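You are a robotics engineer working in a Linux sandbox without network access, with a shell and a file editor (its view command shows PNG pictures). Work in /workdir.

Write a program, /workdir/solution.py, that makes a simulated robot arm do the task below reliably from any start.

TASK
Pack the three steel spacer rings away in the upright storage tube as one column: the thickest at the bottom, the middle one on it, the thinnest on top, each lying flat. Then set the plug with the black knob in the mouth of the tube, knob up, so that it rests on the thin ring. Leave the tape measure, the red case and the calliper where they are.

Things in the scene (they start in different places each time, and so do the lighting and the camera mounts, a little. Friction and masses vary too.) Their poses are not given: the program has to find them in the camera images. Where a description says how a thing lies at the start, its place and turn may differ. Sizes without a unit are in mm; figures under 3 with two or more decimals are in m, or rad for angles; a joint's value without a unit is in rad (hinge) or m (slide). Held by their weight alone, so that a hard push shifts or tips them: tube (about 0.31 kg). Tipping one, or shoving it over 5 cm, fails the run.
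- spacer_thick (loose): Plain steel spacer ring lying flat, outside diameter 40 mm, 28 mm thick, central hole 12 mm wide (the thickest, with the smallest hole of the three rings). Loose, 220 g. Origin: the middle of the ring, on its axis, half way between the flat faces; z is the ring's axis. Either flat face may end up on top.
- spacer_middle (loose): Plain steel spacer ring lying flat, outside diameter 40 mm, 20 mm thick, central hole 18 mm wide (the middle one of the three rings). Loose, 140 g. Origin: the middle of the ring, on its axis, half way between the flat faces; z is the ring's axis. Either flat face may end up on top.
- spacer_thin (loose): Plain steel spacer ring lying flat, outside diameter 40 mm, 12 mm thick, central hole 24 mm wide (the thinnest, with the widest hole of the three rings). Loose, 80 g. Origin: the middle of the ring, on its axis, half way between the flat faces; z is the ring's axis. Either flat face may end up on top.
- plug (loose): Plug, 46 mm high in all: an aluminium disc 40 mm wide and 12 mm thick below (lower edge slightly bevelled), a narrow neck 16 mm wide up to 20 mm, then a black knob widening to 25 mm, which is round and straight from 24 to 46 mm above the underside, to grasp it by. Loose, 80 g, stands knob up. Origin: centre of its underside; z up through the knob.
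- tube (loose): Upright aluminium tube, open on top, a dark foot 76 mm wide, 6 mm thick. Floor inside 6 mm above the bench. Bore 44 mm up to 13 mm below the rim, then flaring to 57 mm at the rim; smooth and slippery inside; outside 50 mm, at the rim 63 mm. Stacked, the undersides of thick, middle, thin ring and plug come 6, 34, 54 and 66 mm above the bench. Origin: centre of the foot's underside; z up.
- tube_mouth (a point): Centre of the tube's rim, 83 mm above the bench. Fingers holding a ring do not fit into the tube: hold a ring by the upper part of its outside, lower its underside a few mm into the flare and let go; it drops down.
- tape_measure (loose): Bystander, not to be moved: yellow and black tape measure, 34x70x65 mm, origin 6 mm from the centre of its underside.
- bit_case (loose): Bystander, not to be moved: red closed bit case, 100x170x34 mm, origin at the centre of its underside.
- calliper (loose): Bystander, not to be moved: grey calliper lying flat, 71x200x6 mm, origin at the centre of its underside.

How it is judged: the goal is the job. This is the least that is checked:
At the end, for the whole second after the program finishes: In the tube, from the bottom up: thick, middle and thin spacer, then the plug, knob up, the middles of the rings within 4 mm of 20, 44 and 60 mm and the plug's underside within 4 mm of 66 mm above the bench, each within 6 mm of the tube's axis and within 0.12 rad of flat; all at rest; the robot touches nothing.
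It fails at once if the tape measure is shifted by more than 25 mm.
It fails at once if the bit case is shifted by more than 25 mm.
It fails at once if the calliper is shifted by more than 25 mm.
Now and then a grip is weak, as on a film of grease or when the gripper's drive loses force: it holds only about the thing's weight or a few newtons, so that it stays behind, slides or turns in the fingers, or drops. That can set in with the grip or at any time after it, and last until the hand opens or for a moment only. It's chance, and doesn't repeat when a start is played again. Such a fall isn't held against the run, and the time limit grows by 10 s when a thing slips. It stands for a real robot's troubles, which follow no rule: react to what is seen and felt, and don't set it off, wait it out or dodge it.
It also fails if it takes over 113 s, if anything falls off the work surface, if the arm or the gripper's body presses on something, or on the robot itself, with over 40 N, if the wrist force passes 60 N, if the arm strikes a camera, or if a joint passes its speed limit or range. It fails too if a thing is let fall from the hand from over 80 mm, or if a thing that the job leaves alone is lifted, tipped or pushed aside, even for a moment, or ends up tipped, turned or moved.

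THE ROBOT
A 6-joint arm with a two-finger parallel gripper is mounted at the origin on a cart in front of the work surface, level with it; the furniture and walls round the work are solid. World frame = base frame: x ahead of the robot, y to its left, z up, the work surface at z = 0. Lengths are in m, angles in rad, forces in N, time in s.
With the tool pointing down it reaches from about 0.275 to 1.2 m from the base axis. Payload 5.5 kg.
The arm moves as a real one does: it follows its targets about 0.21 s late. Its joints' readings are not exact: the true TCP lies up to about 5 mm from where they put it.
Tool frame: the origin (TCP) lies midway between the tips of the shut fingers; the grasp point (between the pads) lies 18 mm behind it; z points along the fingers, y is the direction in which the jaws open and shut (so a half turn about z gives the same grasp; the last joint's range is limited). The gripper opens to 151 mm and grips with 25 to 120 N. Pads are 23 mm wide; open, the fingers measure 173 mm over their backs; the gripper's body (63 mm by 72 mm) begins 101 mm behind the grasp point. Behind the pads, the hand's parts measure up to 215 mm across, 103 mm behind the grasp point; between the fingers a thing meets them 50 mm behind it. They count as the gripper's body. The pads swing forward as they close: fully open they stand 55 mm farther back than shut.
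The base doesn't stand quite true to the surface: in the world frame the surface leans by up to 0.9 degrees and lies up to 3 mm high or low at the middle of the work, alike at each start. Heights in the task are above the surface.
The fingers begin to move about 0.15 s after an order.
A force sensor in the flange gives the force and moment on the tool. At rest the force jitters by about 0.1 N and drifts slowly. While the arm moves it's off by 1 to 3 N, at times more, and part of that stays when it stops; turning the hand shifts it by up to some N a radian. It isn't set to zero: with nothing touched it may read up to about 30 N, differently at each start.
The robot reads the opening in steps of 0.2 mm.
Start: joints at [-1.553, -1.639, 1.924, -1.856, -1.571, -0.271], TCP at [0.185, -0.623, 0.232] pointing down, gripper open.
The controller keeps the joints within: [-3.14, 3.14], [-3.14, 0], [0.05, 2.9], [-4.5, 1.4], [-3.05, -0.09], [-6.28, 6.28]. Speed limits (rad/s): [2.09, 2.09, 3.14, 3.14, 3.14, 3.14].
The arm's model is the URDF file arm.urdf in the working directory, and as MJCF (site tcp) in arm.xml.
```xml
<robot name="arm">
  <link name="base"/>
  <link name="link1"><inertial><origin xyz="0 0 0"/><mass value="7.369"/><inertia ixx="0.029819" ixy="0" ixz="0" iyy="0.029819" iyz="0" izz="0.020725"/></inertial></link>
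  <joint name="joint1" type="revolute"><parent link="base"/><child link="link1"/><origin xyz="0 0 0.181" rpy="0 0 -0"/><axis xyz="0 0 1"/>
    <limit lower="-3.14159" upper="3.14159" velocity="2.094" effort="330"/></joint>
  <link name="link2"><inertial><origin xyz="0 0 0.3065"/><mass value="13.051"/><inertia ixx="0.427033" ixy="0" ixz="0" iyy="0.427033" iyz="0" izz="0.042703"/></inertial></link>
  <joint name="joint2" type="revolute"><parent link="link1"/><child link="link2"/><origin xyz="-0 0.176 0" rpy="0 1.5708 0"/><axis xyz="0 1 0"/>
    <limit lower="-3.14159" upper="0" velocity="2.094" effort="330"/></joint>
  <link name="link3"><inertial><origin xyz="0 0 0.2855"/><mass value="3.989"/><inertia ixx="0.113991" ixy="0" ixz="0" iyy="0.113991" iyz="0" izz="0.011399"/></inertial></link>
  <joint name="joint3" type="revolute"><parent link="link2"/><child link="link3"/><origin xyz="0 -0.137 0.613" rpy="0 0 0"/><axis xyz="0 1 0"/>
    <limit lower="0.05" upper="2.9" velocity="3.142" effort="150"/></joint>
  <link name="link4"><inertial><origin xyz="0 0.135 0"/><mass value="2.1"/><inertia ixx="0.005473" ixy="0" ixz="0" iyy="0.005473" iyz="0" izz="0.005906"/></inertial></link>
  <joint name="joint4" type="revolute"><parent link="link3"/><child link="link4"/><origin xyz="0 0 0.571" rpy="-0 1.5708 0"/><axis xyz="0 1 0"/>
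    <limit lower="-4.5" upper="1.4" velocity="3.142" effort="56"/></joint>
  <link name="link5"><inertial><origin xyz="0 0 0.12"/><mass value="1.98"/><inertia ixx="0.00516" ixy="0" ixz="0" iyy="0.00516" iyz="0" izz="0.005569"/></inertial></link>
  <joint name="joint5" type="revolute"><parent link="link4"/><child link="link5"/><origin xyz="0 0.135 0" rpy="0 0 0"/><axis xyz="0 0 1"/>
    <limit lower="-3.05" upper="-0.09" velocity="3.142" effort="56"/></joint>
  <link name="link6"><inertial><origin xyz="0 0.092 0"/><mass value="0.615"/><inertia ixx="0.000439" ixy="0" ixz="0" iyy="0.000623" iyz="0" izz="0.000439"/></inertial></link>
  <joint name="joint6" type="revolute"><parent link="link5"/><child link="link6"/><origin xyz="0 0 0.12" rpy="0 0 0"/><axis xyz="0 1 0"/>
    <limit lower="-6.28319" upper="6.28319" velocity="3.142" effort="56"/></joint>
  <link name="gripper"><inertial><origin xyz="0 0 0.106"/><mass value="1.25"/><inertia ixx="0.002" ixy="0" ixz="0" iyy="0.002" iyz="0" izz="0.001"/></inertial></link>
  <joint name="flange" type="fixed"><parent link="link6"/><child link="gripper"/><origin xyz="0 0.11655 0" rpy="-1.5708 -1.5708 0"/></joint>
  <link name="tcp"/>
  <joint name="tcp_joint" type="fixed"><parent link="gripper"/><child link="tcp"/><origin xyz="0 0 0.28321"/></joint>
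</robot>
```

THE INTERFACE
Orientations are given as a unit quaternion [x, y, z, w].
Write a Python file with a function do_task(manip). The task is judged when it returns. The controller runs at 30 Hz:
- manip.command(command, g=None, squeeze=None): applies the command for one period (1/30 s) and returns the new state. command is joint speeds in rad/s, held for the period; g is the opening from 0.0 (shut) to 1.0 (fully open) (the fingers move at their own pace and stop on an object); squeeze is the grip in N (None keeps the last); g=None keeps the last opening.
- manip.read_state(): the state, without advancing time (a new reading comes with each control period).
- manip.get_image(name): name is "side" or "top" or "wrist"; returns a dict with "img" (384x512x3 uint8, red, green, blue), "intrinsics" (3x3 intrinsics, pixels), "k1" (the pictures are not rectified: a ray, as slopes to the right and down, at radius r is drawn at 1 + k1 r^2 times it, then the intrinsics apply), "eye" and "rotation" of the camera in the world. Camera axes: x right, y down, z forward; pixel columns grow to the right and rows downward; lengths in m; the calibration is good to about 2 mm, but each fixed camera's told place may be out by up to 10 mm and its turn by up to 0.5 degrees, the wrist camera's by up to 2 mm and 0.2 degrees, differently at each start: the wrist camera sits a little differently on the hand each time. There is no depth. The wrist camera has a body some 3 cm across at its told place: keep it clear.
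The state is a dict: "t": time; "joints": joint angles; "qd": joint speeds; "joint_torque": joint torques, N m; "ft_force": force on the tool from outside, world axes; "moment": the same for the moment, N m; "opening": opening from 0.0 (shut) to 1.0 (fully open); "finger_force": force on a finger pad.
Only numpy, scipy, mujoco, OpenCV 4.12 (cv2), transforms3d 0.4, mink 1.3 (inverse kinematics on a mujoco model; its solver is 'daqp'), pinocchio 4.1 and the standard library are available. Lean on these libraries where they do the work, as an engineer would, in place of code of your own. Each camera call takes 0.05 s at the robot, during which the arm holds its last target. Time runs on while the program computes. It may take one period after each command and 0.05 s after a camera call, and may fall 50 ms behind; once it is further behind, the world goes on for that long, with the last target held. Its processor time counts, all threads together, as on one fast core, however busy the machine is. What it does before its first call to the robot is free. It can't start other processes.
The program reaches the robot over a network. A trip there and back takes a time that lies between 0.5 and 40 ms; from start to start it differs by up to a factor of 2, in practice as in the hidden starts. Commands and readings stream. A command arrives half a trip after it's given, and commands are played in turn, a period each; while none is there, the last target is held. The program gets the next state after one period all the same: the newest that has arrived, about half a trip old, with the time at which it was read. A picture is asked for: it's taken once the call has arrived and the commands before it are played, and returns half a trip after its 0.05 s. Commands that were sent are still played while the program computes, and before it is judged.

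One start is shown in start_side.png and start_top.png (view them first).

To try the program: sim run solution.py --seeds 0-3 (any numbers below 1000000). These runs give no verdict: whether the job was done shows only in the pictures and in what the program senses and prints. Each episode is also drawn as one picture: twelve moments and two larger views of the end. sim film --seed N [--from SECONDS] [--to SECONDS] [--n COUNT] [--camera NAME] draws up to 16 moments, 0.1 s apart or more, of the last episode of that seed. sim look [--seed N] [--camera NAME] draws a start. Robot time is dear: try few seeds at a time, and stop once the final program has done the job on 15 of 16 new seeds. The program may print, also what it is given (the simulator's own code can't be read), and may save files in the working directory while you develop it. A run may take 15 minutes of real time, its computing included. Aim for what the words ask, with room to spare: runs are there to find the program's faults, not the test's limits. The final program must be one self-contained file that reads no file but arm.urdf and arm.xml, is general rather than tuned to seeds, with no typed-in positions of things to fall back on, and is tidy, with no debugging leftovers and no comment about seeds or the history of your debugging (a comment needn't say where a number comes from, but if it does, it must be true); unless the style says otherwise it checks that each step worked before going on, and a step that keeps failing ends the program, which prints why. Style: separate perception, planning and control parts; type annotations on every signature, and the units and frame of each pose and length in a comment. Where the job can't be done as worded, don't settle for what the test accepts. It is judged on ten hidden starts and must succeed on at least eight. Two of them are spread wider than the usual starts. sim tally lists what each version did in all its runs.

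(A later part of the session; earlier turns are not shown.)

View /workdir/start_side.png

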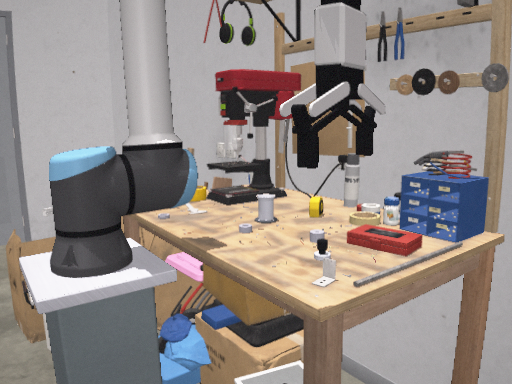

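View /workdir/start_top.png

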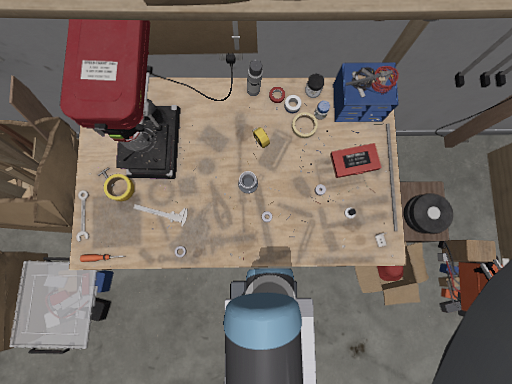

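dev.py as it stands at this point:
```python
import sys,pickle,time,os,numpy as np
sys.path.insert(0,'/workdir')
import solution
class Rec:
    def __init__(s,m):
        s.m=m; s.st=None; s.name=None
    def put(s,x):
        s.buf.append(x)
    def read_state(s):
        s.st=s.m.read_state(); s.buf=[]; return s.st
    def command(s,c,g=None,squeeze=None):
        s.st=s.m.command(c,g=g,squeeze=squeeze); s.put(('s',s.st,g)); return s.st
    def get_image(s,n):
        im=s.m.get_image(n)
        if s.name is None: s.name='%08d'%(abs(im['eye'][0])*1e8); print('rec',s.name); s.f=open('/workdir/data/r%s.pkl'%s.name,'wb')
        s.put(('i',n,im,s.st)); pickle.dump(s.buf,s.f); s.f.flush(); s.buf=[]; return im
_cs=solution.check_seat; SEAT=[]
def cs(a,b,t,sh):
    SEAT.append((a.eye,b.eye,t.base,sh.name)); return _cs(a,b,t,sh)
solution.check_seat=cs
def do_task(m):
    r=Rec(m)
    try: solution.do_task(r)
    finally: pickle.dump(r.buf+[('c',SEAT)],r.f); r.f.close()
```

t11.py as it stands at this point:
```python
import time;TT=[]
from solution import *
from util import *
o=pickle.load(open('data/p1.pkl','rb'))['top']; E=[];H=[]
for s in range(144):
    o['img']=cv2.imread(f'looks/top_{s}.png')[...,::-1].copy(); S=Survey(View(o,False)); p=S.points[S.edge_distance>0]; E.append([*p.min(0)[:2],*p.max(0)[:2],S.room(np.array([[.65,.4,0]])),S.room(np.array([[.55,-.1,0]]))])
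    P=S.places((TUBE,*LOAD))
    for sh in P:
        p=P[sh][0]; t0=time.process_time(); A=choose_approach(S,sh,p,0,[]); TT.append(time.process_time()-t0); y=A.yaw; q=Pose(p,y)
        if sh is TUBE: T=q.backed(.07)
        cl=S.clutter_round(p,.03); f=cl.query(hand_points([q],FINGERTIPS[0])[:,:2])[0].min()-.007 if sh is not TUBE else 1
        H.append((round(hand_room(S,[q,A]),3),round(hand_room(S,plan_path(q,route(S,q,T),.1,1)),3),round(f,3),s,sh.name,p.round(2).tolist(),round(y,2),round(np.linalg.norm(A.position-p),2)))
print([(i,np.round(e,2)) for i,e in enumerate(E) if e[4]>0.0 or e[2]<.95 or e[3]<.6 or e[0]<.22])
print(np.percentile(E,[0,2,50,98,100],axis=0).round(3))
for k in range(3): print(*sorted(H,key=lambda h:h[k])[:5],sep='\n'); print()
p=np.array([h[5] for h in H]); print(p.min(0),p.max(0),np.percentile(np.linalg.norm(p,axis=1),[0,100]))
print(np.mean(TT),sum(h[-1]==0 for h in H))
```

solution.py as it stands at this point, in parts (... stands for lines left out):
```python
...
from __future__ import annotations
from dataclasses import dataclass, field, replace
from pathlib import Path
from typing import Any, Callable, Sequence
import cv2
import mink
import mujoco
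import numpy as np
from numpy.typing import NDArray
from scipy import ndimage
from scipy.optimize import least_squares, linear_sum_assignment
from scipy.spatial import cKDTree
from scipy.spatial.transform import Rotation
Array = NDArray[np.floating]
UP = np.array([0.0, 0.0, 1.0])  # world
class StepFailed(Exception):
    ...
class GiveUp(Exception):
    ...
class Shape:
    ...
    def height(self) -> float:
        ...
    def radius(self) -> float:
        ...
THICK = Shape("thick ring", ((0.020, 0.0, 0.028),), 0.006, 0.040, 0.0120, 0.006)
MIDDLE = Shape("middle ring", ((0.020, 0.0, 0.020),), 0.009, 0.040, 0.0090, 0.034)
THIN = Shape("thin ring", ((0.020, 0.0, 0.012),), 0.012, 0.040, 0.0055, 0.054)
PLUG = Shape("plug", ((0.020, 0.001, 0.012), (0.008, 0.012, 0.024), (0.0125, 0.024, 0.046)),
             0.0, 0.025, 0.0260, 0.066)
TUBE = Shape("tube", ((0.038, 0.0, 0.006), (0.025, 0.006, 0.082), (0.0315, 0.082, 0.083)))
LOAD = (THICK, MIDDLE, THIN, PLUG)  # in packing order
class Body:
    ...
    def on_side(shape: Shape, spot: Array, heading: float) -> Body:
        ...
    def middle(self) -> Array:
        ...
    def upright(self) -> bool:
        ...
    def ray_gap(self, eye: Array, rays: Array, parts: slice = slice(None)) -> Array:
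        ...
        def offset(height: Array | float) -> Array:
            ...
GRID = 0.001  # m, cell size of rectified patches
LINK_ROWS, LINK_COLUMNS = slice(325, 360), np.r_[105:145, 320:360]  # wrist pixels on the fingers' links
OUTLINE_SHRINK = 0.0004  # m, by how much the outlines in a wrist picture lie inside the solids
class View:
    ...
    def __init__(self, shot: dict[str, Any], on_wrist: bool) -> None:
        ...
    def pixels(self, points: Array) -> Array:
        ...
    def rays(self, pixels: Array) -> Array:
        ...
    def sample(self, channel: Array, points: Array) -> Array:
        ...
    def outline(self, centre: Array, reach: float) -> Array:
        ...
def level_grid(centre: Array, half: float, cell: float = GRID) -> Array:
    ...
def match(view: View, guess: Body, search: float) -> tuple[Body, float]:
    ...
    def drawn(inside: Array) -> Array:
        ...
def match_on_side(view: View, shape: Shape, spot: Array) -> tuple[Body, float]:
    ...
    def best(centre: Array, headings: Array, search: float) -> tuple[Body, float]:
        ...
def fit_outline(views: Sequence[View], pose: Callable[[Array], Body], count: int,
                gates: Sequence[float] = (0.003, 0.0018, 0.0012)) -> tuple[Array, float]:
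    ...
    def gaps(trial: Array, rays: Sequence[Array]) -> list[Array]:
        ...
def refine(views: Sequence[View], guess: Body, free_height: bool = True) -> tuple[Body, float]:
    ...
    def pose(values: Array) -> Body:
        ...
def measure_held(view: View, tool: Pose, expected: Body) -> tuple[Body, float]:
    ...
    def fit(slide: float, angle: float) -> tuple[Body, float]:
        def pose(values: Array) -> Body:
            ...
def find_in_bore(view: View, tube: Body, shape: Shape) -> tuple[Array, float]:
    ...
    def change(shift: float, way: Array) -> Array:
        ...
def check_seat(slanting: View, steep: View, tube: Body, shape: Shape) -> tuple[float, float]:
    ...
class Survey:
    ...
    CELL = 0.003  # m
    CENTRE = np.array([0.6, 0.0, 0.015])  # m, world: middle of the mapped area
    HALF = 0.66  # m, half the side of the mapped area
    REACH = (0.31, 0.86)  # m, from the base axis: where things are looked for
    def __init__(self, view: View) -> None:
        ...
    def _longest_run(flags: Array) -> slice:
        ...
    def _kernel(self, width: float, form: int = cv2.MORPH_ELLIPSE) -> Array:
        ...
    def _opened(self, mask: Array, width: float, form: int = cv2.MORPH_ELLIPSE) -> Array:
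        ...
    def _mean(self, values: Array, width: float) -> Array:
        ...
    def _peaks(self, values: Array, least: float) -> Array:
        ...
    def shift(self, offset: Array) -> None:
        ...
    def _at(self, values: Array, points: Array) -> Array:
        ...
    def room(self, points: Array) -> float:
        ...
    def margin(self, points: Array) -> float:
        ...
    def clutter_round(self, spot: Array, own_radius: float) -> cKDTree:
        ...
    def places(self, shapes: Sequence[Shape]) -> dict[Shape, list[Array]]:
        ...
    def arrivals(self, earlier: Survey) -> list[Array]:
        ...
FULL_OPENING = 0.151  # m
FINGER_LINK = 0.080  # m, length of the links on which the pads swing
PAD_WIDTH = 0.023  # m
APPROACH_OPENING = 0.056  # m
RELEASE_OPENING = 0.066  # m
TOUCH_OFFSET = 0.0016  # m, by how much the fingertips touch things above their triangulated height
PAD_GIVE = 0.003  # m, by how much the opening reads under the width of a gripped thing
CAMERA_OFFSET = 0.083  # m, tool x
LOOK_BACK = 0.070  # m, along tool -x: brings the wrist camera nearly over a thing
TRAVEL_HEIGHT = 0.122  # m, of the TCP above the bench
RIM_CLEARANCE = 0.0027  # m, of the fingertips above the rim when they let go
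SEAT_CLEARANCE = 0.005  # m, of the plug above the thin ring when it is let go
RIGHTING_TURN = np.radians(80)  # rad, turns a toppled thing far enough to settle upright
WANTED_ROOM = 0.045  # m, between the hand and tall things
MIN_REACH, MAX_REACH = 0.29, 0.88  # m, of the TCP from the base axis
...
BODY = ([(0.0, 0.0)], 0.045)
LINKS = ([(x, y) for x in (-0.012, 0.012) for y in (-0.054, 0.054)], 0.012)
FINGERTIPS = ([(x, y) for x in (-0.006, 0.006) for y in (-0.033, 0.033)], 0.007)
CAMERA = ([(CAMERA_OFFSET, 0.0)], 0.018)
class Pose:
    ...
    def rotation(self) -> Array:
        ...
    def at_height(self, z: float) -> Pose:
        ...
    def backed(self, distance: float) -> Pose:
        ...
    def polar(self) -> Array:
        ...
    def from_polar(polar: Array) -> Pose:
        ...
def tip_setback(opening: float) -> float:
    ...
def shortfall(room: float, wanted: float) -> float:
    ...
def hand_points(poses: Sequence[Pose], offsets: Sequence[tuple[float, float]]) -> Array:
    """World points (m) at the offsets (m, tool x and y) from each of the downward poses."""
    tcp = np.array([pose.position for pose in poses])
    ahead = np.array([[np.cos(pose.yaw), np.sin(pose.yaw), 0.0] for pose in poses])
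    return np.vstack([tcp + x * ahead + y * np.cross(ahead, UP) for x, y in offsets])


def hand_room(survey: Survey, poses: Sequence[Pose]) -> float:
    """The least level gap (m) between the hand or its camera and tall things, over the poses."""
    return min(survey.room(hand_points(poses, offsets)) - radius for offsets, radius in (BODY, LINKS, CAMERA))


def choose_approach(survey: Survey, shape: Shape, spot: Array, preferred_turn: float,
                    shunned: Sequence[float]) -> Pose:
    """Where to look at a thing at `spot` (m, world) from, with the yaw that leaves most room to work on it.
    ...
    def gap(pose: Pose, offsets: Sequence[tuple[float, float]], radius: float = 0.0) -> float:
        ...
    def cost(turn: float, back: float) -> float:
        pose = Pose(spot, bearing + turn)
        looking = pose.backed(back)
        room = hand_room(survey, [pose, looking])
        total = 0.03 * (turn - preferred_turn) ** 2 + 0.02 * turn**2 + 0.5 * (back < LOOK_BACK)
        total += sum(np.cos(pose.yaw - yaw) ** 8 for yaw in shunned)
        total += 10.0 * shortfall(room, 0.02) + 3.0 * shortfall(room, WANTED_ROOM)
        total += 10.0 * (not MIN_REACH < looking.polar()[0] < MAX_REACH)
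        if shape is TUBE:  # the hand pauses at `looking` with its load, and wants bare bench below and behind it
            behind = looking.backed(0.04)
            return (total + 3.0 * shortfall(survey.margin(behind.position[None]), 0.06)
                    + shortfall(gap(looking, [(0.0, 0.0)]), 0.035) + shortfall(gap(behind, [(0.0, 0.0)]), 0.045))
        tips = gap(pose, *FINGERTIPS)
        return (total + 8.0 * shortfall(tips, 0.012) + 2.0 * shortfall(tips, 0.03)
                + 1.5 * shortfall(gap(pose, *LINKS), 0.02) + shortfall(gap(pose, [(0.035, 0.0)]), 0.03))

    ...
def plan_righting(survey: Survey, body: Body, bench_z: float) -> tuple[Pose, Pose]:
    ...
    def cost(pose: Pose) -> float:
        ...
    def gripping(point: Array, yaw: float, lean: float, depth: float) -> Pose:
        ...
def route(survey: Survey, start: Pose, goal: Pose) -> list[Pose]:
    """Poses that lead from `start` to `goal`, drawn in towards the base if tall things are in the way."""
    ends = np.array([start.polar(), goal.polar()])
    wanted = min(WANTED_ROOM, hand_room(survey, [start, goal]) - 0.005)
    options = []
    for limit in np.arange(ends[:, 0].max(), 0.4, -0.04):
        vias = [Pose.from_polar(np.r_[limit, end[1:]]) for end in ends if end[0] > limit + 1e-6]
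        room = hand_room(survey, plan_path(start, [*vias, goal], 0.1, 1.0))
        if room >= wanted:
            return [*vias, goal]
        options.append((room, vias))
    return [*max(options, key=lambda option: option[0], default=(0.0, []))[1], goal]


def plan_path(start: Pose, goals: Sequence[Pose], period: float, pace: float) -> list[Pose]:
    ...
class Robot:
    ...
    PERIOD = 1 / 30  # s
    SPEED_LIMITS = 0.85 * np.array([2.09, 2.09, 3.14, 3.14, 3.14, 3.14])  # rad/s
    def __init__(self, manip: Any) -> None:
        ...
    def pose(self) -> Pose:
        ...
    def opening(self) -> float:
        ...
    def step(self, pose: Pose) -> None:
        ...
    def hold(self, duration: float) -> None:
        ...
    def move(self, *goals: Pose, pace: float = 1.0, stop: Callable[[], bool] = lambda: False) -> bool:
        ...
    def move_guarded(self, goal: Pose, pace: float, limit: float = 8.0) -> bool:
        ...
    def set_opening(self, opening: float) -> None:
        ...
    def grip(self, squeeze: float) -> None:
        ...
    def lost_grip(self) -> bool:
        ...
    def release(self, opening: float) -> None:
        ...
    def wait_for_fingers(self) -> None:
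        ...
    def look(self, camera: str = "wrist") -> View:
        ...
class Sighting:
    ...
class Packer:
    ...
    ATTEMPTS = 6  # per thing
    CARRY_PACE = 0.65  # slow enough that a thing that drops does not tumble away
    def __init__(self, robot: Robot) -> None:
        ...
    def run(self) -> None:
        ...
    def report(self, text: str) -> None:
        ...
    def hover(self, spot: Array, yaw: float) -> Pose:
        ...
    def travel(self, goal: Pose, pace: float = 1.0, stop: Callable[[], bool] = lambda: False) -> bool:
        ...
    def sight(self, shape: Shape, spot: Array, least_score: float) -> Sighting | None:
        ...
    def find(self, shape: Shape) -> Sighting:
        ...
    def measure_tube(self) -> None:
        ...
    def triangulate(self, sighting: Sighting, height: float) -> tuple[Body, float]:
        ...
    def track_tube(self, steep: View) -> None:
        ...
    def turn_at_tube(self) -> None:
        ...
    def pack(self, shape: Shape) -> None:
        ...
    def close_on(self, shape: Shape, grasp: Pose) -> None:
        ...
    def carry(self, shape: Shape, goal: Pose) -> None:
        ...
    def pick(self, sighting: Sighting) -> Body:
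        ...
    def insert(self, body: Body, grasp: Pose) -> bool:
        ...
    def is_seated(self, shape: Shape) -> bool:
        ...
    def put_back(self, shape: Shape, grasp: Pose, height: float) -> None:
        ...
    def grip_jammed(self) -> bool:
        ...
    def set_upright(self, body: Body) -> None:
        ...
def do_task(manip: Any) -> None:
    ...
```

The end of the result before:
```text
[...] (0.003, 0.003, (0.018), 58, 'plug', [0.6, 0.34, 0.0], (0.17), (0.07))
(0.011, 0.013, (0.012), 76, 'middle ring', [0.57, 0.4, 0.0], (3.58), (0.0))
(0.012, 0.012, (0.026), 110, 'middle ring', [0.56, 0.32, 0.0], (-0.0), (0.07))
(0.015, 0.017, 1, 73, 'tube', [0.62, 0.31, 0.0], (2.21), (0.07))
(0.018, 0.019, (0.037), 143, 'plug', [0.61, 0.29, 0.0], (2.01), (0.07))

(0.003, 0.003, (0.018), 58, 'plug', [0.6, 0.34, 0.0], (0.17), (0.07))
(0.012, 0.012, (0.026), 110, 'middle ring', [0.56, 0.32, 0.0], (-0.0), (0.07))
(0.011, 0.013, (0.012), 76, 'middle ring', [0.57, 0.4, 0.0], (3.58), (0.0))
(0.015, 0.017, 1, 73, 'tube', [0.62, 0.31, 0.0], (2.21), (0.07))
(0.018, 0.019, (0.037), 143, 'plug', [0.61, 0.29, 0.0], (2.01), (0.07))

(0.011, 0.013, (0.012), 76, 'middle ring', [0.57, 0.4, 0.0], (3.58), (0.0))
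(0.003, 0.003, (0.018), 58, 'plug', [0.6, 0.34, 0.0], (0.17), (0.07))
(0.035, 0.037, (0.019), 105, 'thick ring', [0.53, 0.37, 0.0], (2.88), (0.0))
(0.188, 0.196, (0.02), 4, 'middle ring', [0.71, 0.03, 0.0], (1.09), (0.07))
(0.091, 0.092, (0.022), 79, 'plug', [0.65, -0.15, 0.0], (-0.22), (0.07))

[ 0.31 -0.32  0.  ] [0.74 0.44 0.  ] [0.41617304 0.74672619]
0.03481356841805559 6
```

```bash
cd /workdir; python - <<'E'
s=open('solution.py').read()
s=s.replace('''def hand_room(survey: Survey, poses: Sequence[Pose]) -> float:
    """The least level gap (m) between the hand or its camera and tall things, over the poses."""
    return min(survey.room(hand_points(poses, offsets)) - radius for offsets, radius in (BODY, LINKS, CAMERA))''','''def hand_room(survey: Survey, poses: Sequence[Pose]) -> Array:
    """The least level gaps (m) to tall things of the hand's body, links and camera, over the poses."""
    return np.array([survey.room(hand_points(poses, offsets)) - radius for offsets, radius in (BODY, LINKS, CAMERA)])''')
s=s.replace("        room = hand_room(survey, [pose, looking])\n","")
s=s.replace("total += 10.0 * shortfall(room, 0.02) + 3.0 * shortfall(room, WANTED_ROOM)","total += sum(10.0 * shortfall(room, 0.02) + 3.0 * shortfall(room, WANTED_ROOM)\n                     for room in hand_room(survey, [pose, looking]))")
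s=s.replace("wanted = min(WANTED_ROOM, hand_room(survey, [start, goal]) - 0.005)","wanted = np.minimum(WANTED_ROOM, hand_room(survey, [start, goal]) - 0.005)")
s=s.replace('''        room = hand_room(survey, plan_path(start, [*vias, goal], 0.1, 1.0))
        if room >= wanted:
            return [*vias, goal]
        options.append((room, vias))''','''        spare = np.min(hand_room(survey, plan_path(start, [*vias, goal], 0.08, 1.0)) - wanted)
        if spare >= 0:
            return [*vias, goal]
        options.append((spare, vias))''')
open('solution.py','w').write(s)
E
sed -i 's/round(hand_room(S,\[q,A\]),3)/round(hand_room(S,[q,A])[1:].min(),3)/; s/,.1,1)),3)/,.1,1))[1:].min(),3)/' t11.py;  python t11.py | sed 's/np.float64//g' | tail -20; sim run dev.py --seeds 76,58 | cut -c1-230 | grep -v "DBG tube moved \[ *-\?0\.[0-9]* *-\?0\.\|in place\|DBG release"
```

```text
((0.011), (0.013), (0.012), 76, 'middle ring', [0.57, 0.4, 0.0], (3.58), (0.0))
((0.015), (0.016), 1, 73, 'tube', [0.62, 0.31, 0.0], (2.21), (0.07))
((0.022), (0.019), 1, 99, 'tube', [0.65, 0.28, 0.0], (-0.11), (0.07))
((0.025), (0.026), (0.048), 91, 'thick ring', [0.54, 0.44, 0.0], (1.55), (0.07))
((0.027), (0.028), 1, 63, 'tube', [0.62, 0.25, 0.0], (2.47), (0.07))

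((0.011), (0.013), (0.012), 76, 'middle ring', [0.57, 0.4, 0.0], (3.58), (0.0))
((0.015), (0.016), 1, 73, 'tube', [0.62, 0.31, 0.0], (2.21), (0.07))
((0.022), (0.019), 1, 99, 'tube', [0.65, 0.28, 0.0], (-0.11), (0.07))
((0.285), (0.025), (0.112), 99, 'thick ring', [0.46, -0.09, 0.0], (-0.19), (0.07))
((0.187), (0.025), (0.082), 99, 'middle ring', [0.66, -0.04, 0.0], (-0.07), (0.07))

((0.011), (0.013), (0.012), 76, 'middle ring', [0.57, 0.4, 0.0], (3.58), (0.0))
((0.043), (0.044), (0.019), 105, 'thick ring', [0.53, 0.37, 0.0], (2.88), (0.0))
((0.188), (0.196), (0.02), 4, 'middle ring', [0.71, 0.03, 0.0], (1.09), (0.07))
((0.091), (0.092), (0.022), 79, 'plug', [0.65, -0.15, 0.0], (-0.22), (0.07))
((0.066), (0.059), (0.026), 13, 'thick ring', [0.45, 0.39, 0.0], (2.98), (0.07))

[ 0.31 -0.32  0.  ] [0.74 0.44 0.  ] [0.41617304 0.74672619]
0.03620661560277784 9
seed 76: ran (59.79 s, 0.66 s of it while the program computed)
  peaks (forces smoothed over 0.04 s; joint_speed as a share of its limit): {'wrist_N': 11.71, 'joint_speed': 0.62}
  printed:
    rec 34040520
    [  2.6 s] DBG tube yaw -0.45 back 0.08 score 0.96 0.00 True
    [  3.8 s] DBG tube [ 5.425e+02 -2.772e+02  2.000e-01] 0.88
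    [  5.8 s] DBG thick ring yaw -0.17 back 0.07 score 0.95 0.89 True
    [  7.4 s] DBG thick ring [638.6 122.5  -1.9] 0.87
    [ 12.0 s] DBG held [-0.6 -1.9  1. ] tilt 0.03 0.65 ff 41.0
    [ 16.9 s] DBG tube moved [-1.1  8.1  0. ] 0.93 0.87
    [ 16.9 s] DBG seated -1.2 0.97
    [ 20.4 s] DBG middle ring yaw 3.42 back 0.01 score 0.94 0.84 True
    [ 21.8 s] DBG middle ring [546.3 400.   -4.6] 0.89
    [ 28.7 s] DBG held [-0.2 -0.1  0.8] tilt 0.02 0.69 ff 40.8
    [ 33.5 s] DBG seated -0.6 0.59
    [ 35.3 s] DBG thin ring yaw -1.53 back 0.07 score 0.94 0.56 True
    [ 37.0 s] DBG thin ring [ 605.6 -191.7   -1.2] 0.87
    [ 41.1 s] DBG held [-0.   0.   0.4] tilt 0.00 0.74 ff 40.8
    [ 46.0 s] DBG seated 1.6 0.72
    [ 47.7 s] DBG plug yaw 0.07 back 0.07 score 0.95 0.00 True
    [ 49.3 s] DBG plug [505.9  40.2  -0.7] 0.80
    [ 53.6 s] DBG held [-0.1  0.2  1.5] tilt 0.00 0.58 ff 25.0
    [ 58.4 s] DBG seated -2.7 0.68
seed 58: ran (58.59 s, 0.71 s of it while the program computed)
  peaks (forces smoothed over 0.04 s; joint_speed as a share of its limit): {'wrist_N': 13.26, 'joint_speed': 0.63}
  printed:
    rec 34034929
    [  3.6 s] DBG tube yaw -0.06 back 0.07 score 0.97 0.00 True
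    [  4.8 s] DBG tube [722.5 -41.7  -1.3] 0.87
    [  6.5 s] DBG thick ring yaw -0.32 back 0.07 score 0.97 0.88 True
    [  8.2 s] DBG thick ring [ 536.8 -177.5   -1.2] 0.86
    [ 12.3 s] DBG held [-0.5 -1.7  1. ] tilt 0.03 0.75 ff 41.0
    [ 17.1 s] DBG seated 0.2 0.95
    [ 18.8 s] DBG middle ring yaw -0.15 back 0.07 score 0.96 0.84 True
    [ 20.4 s] DBG middle ring [549.3 113.2  -1.9] 0.87
    [ 24.5 s] DBG held [-0.5  0.1  1.3] tilt 0.03 0.77 ff 40.9
    [ 29.3 s] DBG seated 0.2 0.77
    [ 31.1 s] DBG thin ring yaw -0.17 back 0.07 score 0.96 0.59 True
    [ 32.8 s] DBG thin ring [494.5 185.9  -2. ] 0.87
    [ 37.1 s] DBG held [-0.   0.1  0.6] tilt 0.00 0.77 ff 40.8
    [ 41.9 s] DBG seated 0.1 0.66
    [ 45.0 s] DBG plug yaw -2.31 back 0.00 score 0.98 0.00 True
    [ 46.2 s] DBG plug [576.1 306.8  -0.6] 0.87
    [ 52.4 s] DBG held [-0.4 -0.1  1.1] tilt 0.01 0.58 ff 25.0
    [ 57.2 s] DBG seated -1.9 0.65
seed 58 drawn, picture: /workdir/pics/film_25_58.png
seed 76 drawn, picture: /workdir/pics/film_25_76.png
2 run
```

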